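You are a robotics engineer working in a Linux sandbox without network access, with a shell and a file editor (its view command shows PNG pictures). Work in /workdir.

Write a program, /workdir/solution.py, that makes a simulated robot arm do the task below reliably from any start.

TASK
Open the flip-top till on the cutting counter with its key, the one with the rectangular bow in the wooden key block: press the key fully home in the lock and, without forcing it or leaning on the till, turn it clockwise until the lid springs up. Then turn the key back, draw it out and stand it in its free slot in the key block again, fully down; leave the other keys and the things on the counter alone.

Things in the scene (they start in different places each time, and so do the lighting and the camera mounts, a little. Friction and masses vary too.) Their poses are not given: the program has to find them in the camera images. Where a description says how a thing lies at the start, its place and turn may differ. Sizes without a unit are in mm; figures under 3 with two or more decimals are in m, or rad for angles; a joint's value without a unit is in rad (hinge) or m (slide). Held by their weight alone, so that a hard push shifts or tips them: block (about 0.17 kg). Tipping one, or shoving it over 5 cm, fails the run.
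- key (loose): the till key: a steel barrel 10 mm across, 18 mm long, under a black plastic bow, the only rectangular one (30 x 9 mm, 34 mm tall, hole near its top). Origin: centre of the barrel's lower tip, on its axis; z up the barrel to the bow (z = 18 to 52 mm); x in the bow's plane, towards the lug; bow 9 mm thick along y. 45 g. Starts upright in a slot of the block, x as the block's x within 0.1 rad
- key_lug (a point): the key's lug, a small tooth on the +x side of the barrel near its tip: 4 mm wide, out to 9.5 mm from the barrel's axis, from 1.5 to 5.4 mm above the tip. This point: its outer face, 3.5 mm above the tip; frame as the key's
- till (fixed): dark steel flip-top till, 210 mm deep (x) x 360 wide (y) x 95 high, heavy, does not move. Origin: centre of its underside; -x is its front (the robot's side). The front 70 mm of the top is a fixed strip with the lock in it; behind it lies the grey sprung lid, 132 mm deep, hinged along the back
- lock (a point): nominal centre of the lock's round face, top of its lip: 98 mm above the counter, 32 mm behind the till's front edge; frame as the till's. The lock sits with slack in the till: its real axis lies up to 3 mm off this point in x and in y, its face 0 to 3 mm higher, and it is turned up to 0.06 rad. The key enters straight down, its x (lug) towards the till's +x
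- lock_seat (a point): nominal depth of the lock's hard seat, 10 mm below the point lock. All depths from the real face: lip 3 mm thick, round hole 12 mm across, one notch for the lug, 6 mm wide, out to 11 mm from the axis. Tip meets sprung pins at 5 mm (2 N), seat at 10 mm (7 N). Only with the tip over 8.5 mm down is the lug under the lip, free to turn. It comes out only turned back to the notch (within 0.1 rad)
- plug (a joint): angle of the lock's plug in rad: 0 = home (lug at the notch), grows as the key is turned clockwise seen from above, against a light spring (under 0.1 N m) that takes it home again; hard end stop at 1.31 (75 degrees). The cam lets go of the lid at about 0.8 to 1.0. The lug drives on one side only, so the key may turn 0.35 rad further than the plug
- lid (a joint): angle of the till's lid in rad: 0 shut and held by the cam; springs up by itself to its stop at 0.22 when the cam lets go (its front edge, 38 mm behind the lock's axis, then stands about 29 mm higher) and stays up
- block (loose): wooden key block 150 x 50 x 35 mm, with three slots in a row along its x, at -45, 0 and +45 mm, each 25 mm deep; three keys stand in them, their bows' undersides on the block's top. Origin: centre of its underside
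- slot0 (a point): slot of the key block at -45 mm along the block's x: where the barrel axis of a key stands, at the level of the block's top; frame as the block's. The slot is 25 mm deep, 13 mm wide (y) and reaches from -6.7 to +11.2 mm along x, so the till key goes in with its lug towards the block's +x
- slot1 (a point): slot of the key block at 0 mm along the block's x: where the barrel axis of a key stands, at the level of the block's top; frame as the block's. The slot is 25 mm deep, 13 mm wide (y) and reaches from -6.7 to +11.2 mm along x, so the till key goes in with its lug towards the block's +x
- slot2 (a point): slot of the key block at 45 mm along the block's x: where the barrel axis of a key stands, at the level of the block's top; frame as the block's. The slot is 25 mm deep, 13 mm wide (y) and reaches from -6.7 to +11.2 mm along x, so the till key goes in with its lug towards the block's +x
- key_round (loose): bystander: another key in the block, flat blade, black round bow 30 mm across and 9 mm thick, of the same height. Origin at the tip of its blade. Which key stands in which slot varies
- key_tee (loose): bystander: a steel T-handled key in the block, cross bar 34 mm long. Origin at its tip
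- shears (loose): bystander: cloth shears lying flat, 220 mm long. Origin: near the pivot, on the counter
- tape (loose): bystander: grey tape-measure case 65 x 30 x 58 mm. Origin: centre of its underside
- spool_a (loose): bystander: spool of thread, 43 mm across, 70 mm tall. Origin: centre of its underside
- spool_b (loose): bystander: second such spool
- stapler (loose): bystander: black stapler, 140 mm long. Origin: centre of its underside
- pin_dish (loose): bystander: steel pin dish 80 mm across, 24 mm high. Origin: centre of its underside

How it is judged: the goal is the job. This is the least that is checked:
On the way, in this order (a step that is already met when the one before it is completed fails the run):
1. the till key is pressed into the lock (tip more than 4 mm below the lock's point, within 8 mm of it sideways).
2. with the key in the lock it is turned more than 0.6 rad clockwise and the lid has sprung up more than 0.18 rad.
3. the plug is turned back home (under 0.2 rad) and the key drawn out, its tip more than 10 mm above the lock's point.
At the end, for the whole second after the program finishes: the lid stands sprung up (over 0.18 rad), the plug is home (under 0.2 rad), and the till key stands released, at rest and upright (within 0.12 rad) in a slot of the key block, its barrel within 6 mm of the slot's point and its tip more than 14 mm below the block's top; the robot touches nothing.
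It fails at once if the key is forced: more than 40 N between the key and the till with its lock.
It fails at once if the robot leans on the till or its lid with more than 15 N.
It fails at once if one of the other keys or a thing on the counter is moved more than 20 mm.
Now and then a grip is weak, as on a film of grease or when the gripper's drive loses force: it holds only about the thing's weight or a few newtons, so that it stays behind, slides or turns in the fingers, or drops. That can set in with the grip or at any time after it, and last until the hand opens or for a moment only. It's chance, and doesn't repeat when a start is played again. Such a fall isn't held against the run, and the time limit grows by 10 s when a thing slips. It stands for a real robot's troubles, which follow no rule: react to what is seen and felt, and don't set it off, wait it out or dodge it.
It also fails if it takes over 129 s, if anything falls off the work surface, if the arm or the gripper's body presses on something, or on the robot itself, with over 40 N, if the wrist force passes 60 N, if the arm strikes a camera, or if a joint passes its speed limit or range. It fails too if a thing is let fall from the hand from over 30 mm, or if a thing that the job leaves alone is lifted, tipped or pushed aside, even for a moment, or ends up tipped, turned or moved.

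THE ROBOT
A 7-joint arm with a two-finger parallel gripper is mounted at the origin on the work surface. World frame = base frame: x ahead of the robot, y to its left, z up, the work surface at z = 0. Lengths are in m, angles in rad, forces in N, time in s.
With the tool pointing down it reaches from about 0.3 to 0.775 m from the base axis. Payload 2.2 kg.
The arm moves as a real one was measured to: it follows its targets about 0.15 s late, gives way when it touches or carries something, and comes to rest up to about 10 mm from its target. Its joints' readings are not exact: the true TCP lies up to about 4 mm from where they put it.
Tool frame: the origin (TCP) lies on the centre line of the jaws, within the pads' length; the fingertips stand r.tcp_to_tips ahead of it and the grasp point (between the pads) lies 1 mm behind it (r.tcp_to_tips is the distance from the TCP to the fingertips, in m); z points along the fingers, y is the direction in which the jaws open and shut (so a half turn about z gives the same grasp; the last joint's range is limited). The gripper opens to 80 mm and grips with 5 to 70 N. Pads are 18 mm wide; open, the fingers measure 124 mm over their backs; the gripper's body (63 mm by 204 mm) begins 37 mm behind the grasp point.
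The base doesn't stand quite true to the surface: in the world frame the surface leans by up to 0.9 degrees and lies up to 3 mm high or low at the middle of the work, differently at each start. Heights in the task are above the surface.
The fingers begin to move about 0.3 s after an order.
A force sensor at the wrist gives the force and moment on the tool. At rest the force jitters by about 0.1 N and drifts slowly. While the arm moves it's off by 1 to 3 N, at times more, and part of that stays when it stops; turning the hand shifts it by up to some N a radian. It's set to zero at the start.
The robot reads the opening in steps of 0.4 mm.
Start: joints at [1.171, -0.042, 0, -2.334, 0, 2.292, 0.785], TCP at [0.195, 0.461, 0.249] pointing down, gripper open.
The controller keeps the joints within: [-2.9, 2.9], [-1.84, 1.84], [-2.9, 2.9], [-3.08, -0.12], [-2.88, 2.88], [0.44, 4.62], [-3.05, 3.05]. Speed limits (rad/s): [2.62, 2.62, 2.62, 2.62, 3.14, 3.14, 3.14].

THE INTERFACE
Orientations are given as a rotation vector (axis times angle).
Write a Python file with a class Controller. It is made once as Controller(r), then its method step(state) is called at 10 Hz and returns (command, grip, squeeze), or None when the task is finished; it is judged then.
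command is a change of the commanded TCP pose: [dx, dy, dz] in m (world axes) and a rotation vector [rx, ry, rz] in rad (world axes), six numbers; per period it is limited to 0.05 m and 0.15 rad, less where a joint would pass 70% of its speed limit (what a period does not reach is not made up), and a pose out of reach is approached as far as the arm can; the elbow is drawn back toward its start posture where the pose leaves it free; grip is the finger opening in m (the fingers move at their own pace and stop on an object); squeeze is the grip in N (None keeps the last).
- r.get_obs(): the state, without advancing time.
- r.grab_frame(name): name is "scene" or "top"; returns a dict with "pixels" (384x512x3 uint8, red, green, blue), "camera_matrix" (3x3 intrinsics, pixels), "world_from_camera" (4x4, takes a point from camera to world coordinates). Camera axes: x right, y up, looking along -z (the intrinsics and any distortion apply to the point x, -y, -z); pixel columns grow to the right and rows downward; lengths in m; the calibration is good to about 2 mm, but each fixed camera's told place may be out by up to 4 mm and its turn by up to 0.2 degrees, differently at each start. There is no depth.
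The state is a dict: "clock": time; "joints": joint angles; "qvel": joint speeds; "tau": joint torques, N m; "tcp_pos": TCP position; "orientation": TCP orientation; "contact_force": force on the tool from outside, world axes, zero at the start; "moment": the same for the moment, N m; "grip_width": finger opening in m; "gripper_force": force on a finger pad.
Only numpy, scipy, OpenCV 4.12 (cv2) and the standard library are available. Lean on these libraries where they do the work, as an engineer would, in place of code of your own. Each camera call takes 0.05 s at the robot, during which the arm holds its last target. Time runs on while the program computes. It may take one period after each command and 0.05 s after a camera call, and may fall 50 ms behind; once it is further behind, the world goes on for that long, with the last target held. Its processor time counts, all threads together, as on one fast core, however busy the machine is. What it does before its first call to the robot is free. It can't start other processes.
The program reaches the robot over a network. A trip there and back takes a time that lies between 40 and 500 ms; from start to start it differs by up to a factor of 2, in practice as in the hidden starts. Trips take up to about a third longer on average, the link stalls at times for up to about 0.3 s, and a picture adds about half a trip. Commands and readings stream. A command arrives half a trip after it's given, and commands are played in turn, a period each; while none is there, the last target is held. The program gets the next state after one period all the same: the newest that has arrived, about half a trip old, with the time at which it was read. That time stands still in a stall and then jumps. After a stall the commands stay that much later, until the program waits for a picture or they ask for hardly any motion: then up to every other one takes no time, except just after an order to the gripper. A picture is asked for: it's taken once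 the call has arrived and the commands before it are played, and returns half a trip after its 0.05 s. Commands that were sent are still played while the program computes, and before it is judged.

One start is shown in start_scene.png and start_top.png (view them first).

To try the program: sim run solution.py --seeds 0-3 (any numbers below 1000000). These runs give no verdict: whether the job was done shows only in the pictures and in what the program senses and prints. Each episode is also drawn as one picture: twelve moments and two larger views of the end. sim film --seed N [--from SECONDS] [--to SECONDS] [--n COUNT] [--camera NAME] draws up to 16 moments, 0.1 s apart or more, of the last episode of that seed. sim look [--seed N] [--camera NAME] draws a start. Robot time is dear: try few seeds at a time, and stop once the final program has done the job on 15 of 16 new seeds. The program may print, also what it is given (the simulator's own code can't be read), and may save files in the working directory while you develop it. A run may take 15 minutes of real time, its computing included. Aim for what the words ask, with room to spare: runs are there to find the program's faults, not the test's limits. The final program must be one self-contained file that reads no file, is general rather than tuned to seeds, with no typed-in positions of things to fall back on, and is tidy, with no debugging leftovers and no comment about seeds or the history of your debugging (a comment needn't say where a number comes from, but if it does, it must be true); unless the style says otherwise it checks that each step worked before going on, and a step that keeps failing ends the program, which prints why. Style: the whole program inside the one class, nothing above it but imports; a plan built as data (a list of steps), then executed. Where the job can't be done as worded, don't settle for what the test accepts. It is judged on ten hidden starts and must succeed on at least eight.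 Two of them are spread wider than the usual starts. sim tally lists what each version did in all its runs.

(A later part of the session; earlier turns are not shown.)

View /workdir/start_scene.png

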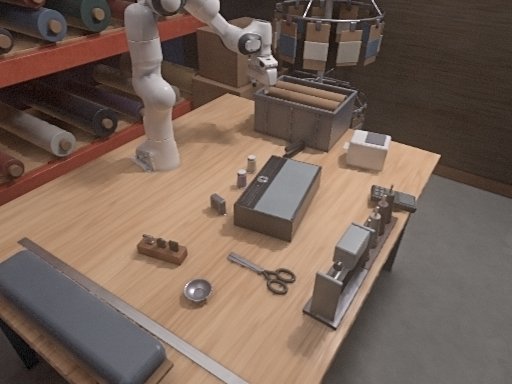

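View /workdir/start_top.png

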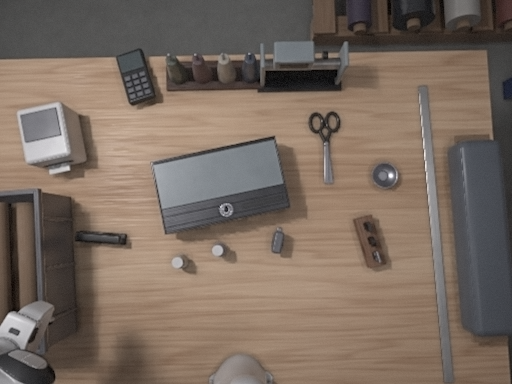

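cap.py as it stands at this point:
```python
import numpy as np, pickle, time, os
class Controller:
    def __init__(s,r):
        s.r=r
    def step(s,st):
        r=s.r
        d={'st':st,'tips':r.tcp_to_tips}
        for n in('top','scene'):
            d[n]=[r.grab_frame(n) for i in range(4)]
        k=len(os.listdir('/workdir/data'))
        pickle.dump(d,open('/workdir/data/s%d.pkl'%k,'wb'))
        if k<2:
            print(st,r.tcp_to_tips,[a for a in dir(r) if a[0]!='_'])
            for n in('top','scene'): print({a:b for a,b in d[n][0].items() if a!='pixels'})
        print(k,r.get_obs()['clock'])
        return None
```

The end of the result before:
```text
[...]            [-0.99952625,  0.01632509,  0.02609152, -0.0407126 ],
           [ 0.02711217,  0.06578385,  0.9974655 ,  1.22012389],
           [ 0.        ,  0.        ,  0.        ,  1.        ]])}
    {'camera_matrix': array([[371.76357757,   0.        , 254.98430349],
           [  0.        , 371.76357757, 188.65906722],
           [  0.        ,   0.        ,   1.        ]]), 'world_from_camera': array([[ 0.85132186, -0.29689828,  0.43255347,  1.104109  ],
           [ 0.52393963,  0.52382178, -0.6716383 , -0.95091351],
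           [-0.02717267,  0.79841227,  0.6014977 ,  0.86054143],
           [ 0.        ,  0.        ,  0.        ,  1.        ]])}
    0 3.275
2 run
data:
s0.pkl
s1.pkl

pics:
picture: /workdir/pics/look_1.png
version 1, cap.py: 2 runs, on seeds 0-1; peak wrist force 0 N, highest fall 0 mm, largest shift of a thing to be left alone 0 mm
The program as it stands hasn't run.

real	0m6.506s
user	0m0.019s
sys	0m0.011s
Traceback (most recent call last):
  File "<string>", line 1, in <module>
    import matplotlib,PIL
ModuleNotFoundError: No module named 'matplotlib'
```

```bash
cd /workdir; sim run cap.py --seeds 2-15 | grep -v peaks | tr '\n' ' '; ls data; cat > v.py <<'E'
import pickle,cv2,numpy as np
D=[pickle.load(open('data/s%d.pkl'%k,'rb')) for k in range(16)]
for n in('top','scene'):
    im=np.vstack([np.hstack([D[4*i+j][n][0]['pixels'] for j in range(4)]) for i in range(4)])
    cv2.imwrite('pics/all_%s.png'%n,im[...,::-1])
    a=np.array([f['pixels'] for f in D[0][n]],float); print(a.std(0,ddof=1).mean(), a.mean((1,2,3)))
E
python3 v.py
```

View /workdir/pics/all_top.png

View /workdir/pics/all_scene.png

```text
seed 2: ran (6.36 s)   printed:     2 4.7333 seed 3: ran (5.64 s)   printed:     3 4.1667 seed 4: ran (5.39 s)   printed:     4 3.875 seed 5: ran (6.56 s)   printed:     5 5.075 seed 6: ran (4.87 s)   printed:     8 3.4417 seed 7: ran (5.59 s)   printed:     7 4.1333 seed 8: ran (4.83 s)   printed:     6 3.4083 seed 9: ran (5.92 s)   printed:     9 4.4333 seed 10: ran (7.51 s)   printed:     12 5.8833 seed 11: ran (6.67 s)   printed:     11 5.1667 seed 12: ran (5.72 s)   printed:     10 4.2667 seed 13: ran (5.26 s)   printed:     13 3.8167 seed 14: ran (5.23 s)   printed:     14 3.7417 seed 15: ran (7.27 s)   printed:     15 5.7083 14 run s0.pkl
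s1.pkl
s10.pkl
s11.pkl
s12.pkl
s13.pkl
s14.pkl
s15.pkl
s2.pkl
s3.pkl
s4.pkl
s5.pkl
s6.pkl
s7.pkl
s8.pkl
s9.pkl
1.4715989206363576 [107.01720852 107.01509094 107.02102153 107.01983303]
1.55998834012086 [106.22479248 106.22395664 106.21983846 106.22025045]
```

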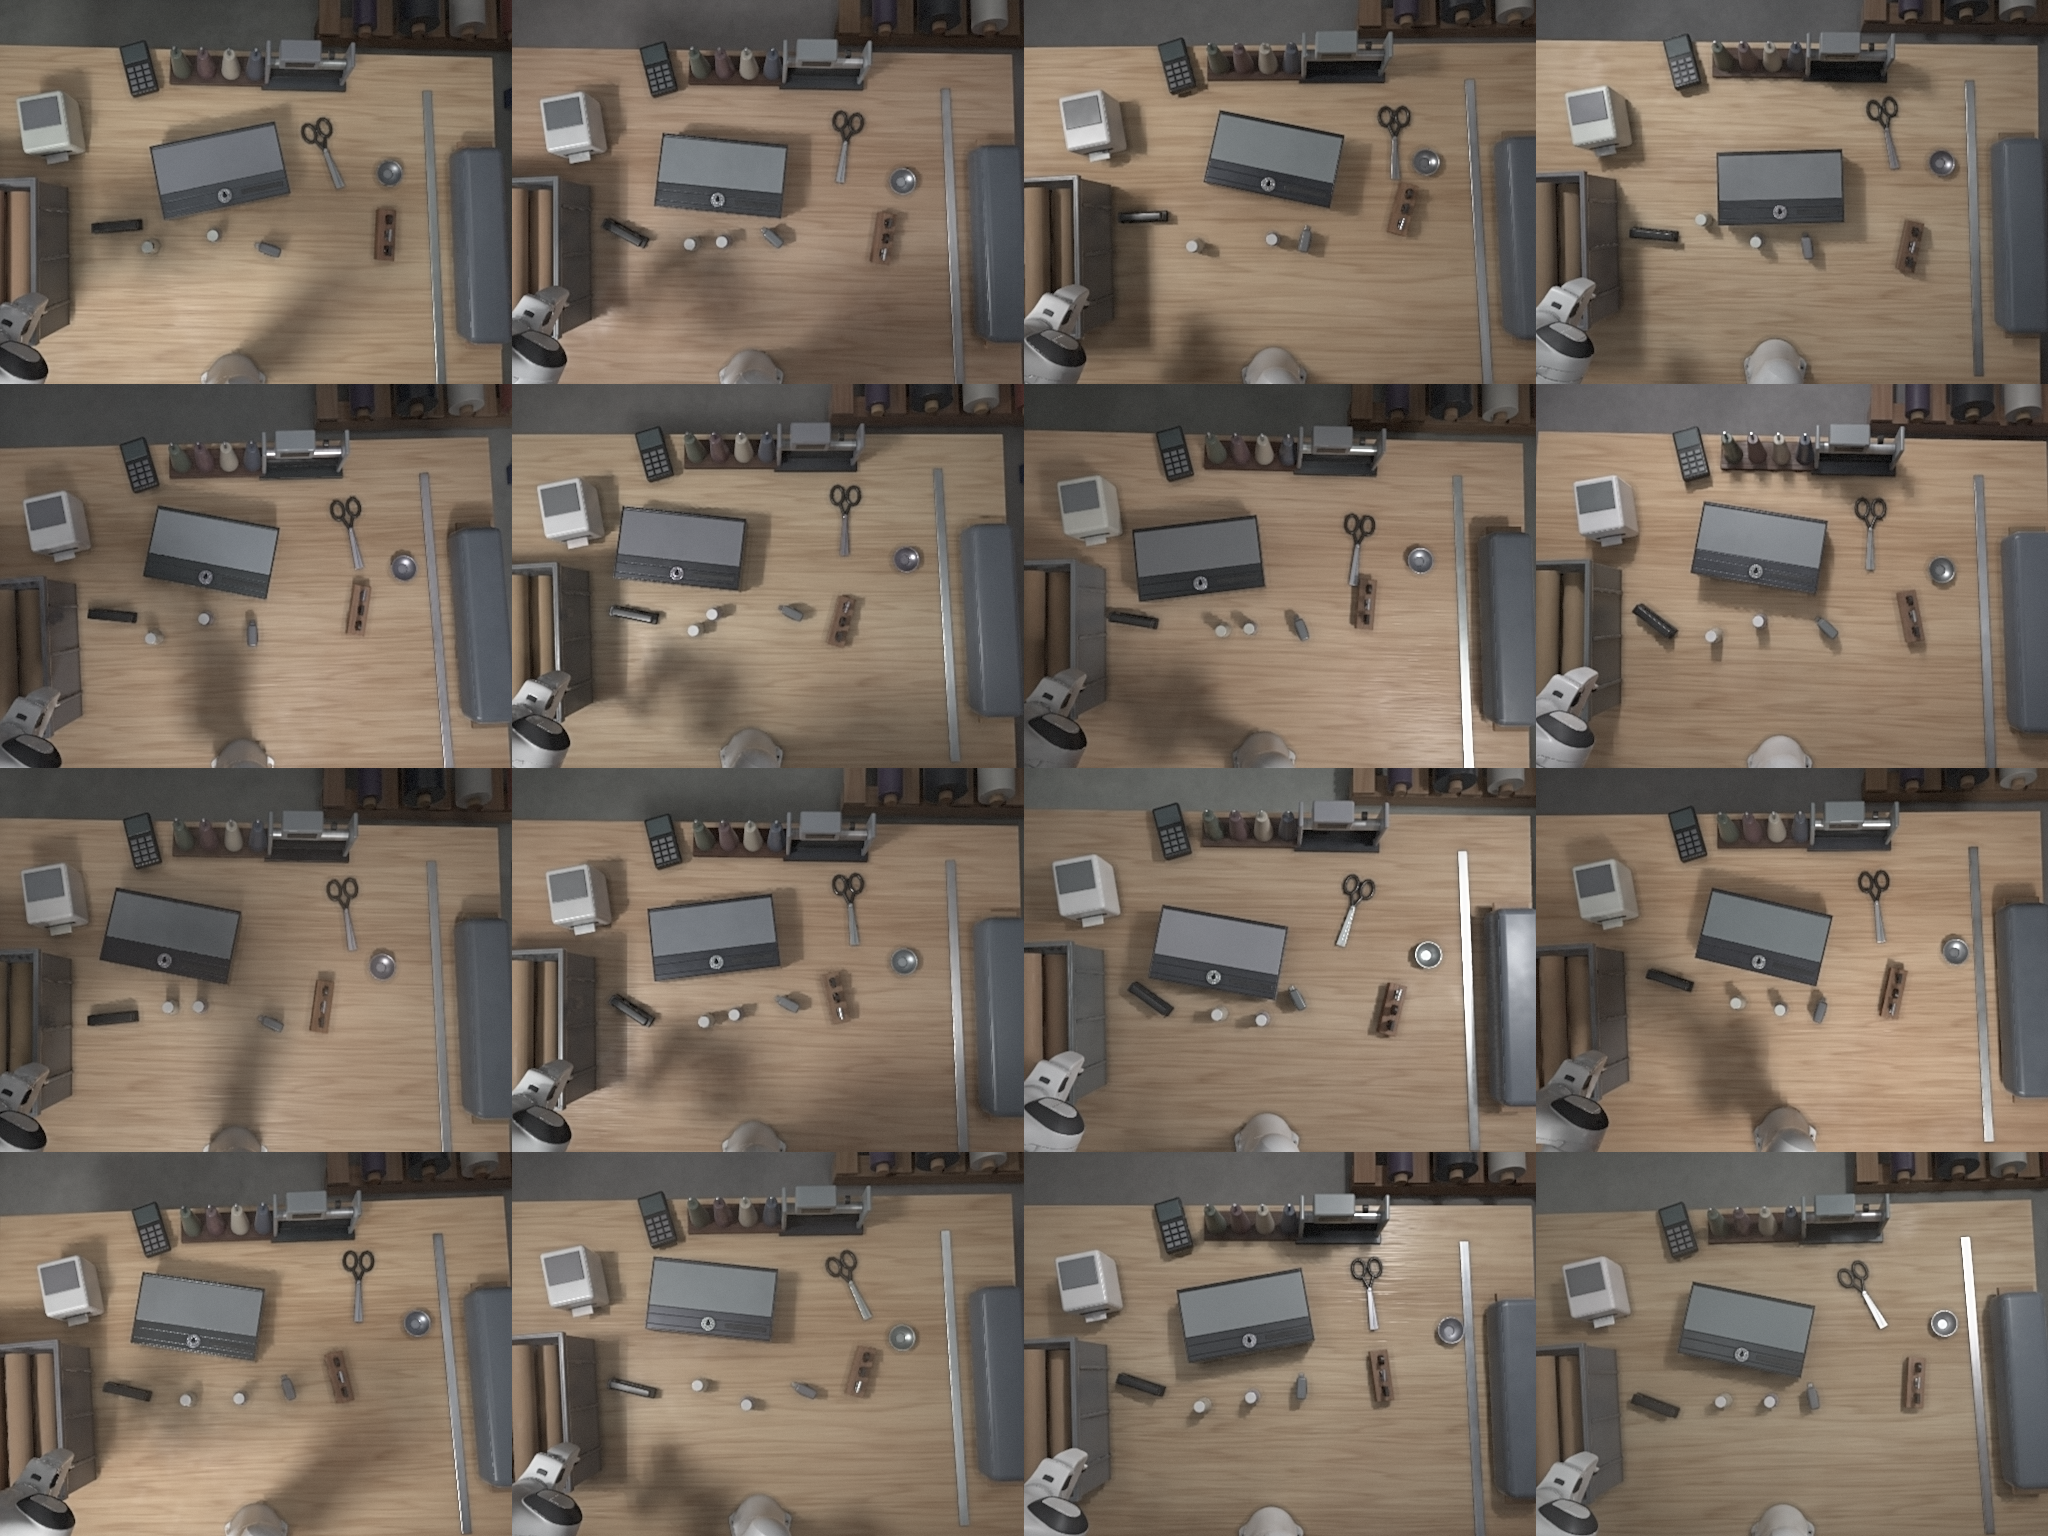

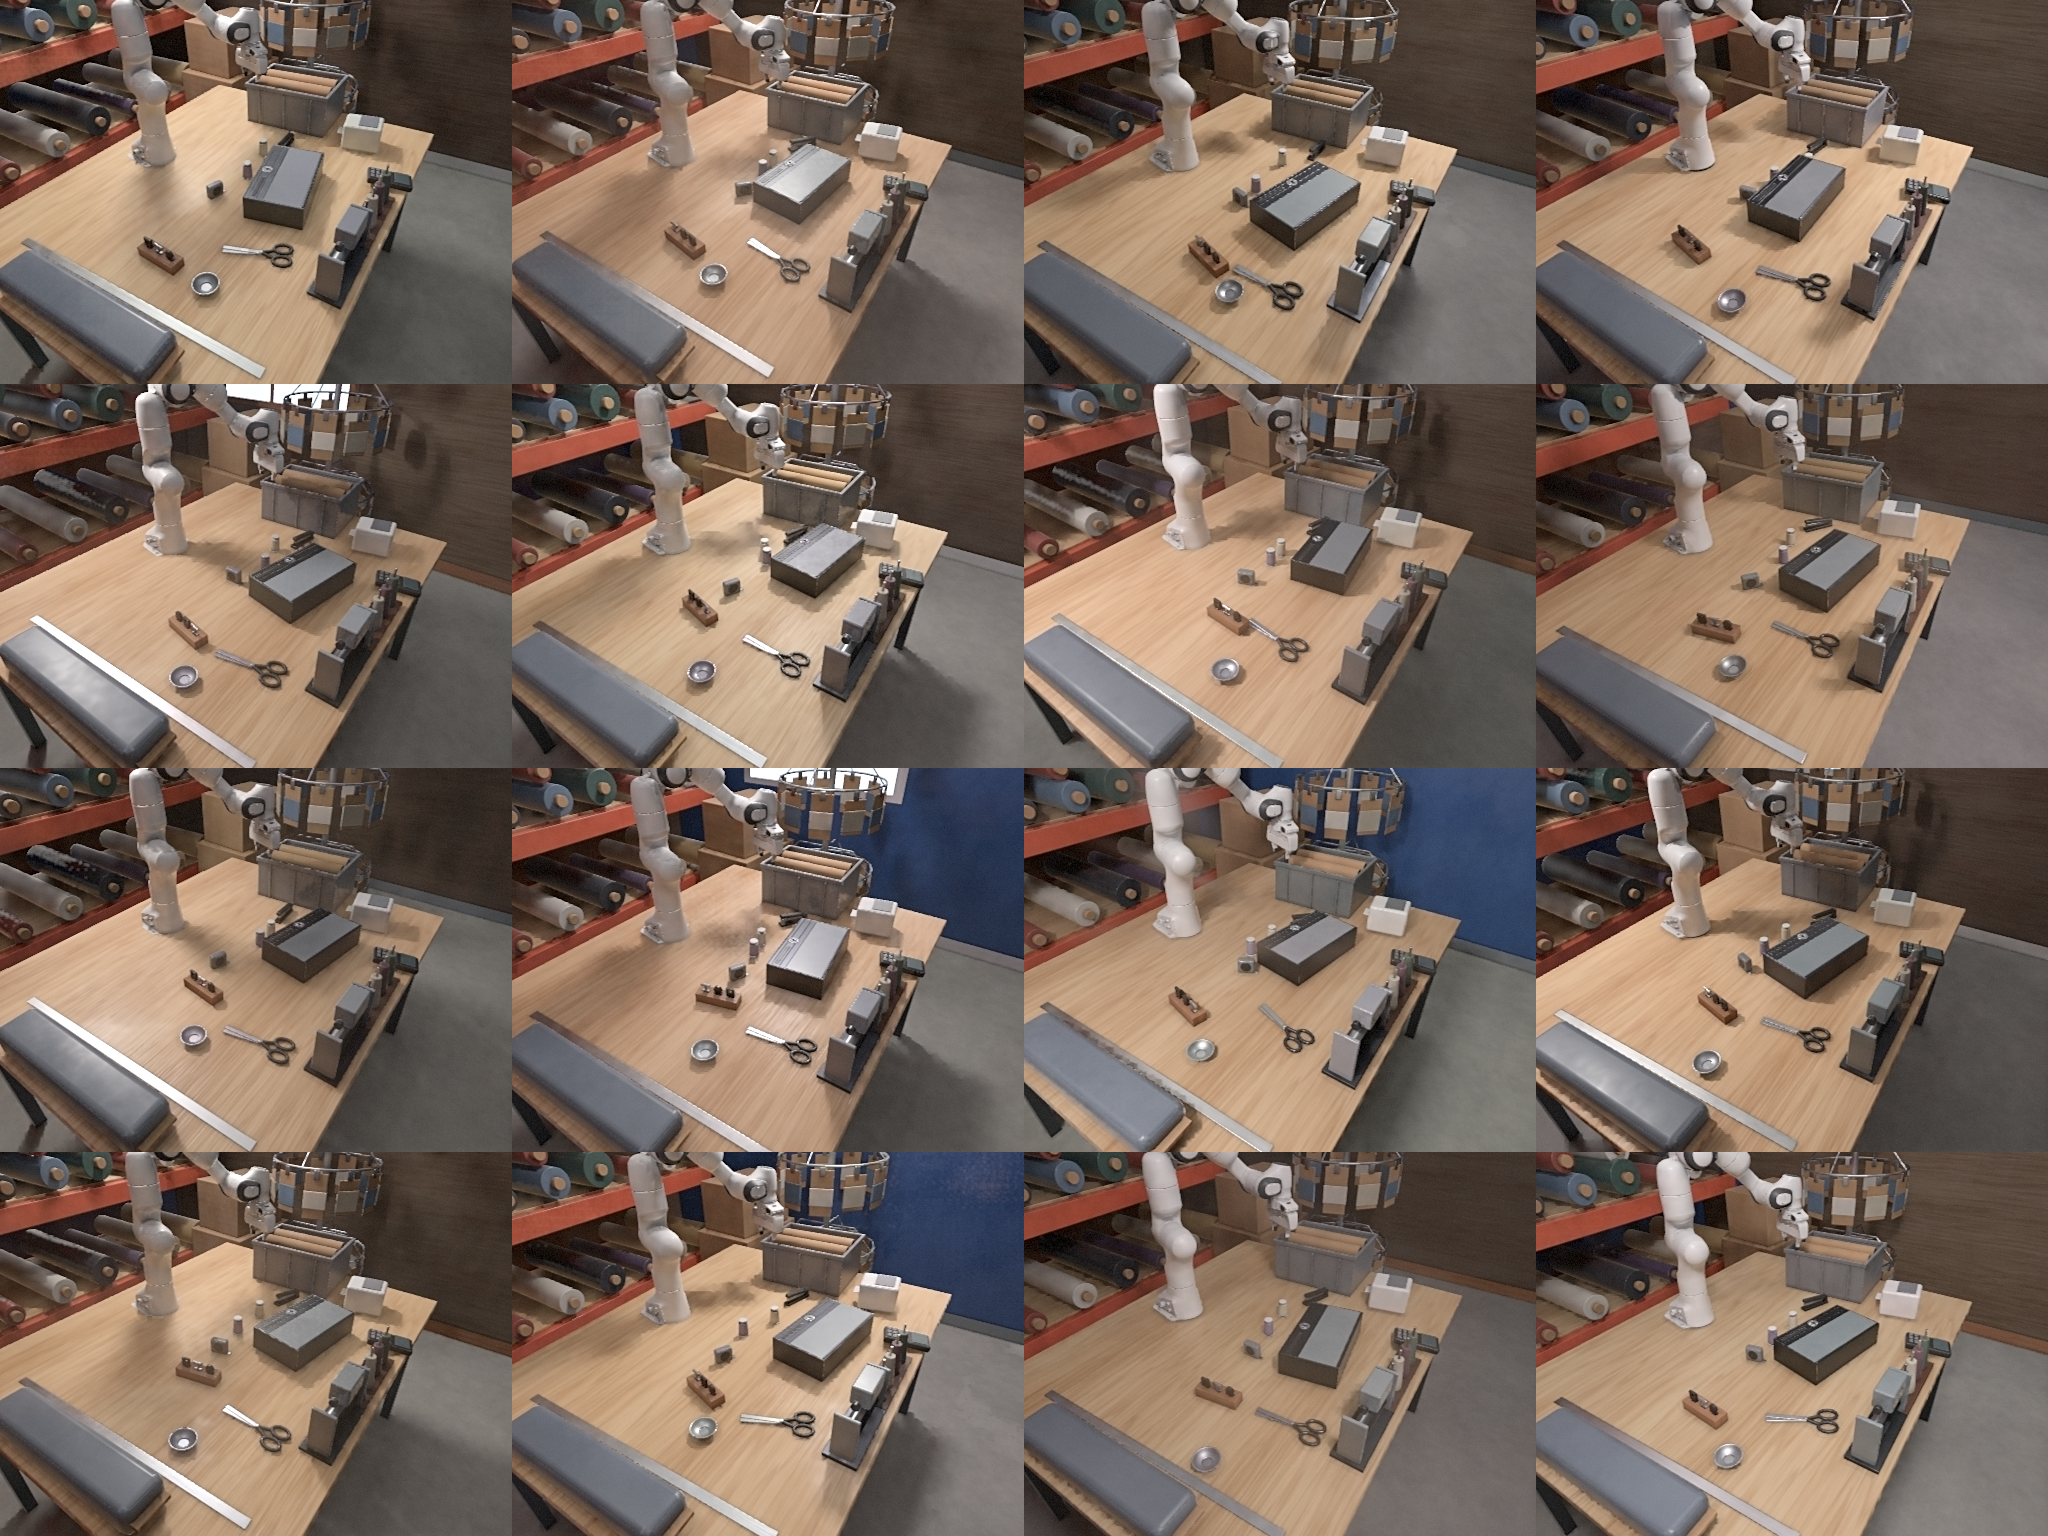

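```bash
cd /workdir/data; sw(){ mv s$1.pkl t; mv s$2.pkl s$1.pkl; mv t s$2.pkl; }; sw 6 8; sw 10 12; cd ..; cat > v.py <<'E'
import pickle,cv2,numpy as np
D=[pickle.load(open('data/s%d.pkl'%k,'rb')) for k in range(16)]
B=[(385,234),(883,237),(1404,210),(1911,247),(358,608),(844,620),(322,1003),(1911,617),(1364,602),(838,997),(340,1376),(1893,990),(1391,1008),(862,1371),(1381,1376),(1913,1382)]
L=[(225,195),(717,200),(1268,184),(1780,212),(206,577),(677,573),(164,961),(1756,571),(1201,583),(716,962),(193,1341),(1759,962),(1214,977),(708,1324),(1249,1340),(1742,1354)]
def proj(f,p):
    T=f['world_from_camera'];c=(np.asarray(p)-T[:3,3])@T[:3,:3]*[1,-1,-1];u=c@f['camera_matrix'].T;return u[...,:2]/u[...,2:]
def back(f,u,z):
    T=f['world_from_camera'];d=T[:3,:3]@(np.linalg.solve(f['camera_matrix'],[*u,1])*[1,-1,-1]);return T[:3,3]+d*(z-T[2,3])/d[2]
if __name__=='__main__':
  for nm,P,z,h,s in(('b',B,.04,32,8),('l',L,.098,16,10)):
    for n in('top','scene'):
        o=[]
        for d,b in zip(D,P):
            p=back(d['top'][0],(b[0]%512,b[1]%384),z);u=proj(d[n][0],p).astype(int)
            if n=='top':print(nm,p.round(3))
            a=np.mean([f['pixels'] for f in d[n]],0)
            o.append(cv2.resize(np.clip(a[u[1]-h:u[1]+h,u[0]-h:u[0]+h]*1.3,0,255),None,fx=s,fy=s,interpolation=cv2.INTER_CUBIC))
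        cv2.imwrite('pics/%s_%s.png'%(nm,n),np.vstack([np.hstack(o[4*i:4*i+4]) for i in range(4)]).clip(0,255).astype('u1')[...,::-1])
E
python3 v.py
```

View /workdir/pics/b_scene.png

View /workdir/pics/b_top.png

View /workdir/pics/l_top.png

View /workdir/pics/l_scene.png

```text
b [ 0.421 -0.433  0.04 ]
b [ 0.406 -0.382  0.04 ]
b [ 0.472 -0.374  0.04 ]
b [ 0.355 -0.401  0.04 ]
b [ 0.449 -0.354  0.04 ]
b [ 0.395 -0.278  0.04 ]
b [ 0.428 -0.246  0.04 ]
b [ 0.426 -0.373  0.04 ]
b [ 0.461 -0.292  0.04 ]
b [ 0.444 -0.236  0.04 ]
b [ 0.435 -0.26   0.04 ]
b [ 0.421 -0.323  0.04 ]
b [ 0.385 -0.354  0.04 ]
b [ 0.441 -0.308  0.04 ]
b [ 0.457 -0.317  0.04 ]
b [ 0.425 -0.396  0.04 ]
l [0.524 0.032 0.098]
l [0.505 0.1   0.098]
l [0.542 0.013 0.098]
l [ 0.452 -0.015  0.098]
l [0.549 0.088 0.098]
l [0.533 0.206 0.098]
l [0.537 0.202 0.098]
l [0.542 0.075 0.098]
l [0.504 0.185 0.098]
l [0.537 0.116 0.098]
l [0.547 0.161 0.098]
l [0.502 0.069 0.098]
l [0.467 0.153 0.098]
l [0.583 0.139 0.098]
l [0.554 0.064 0.098]
l [0.517 0.096 0.098]
```

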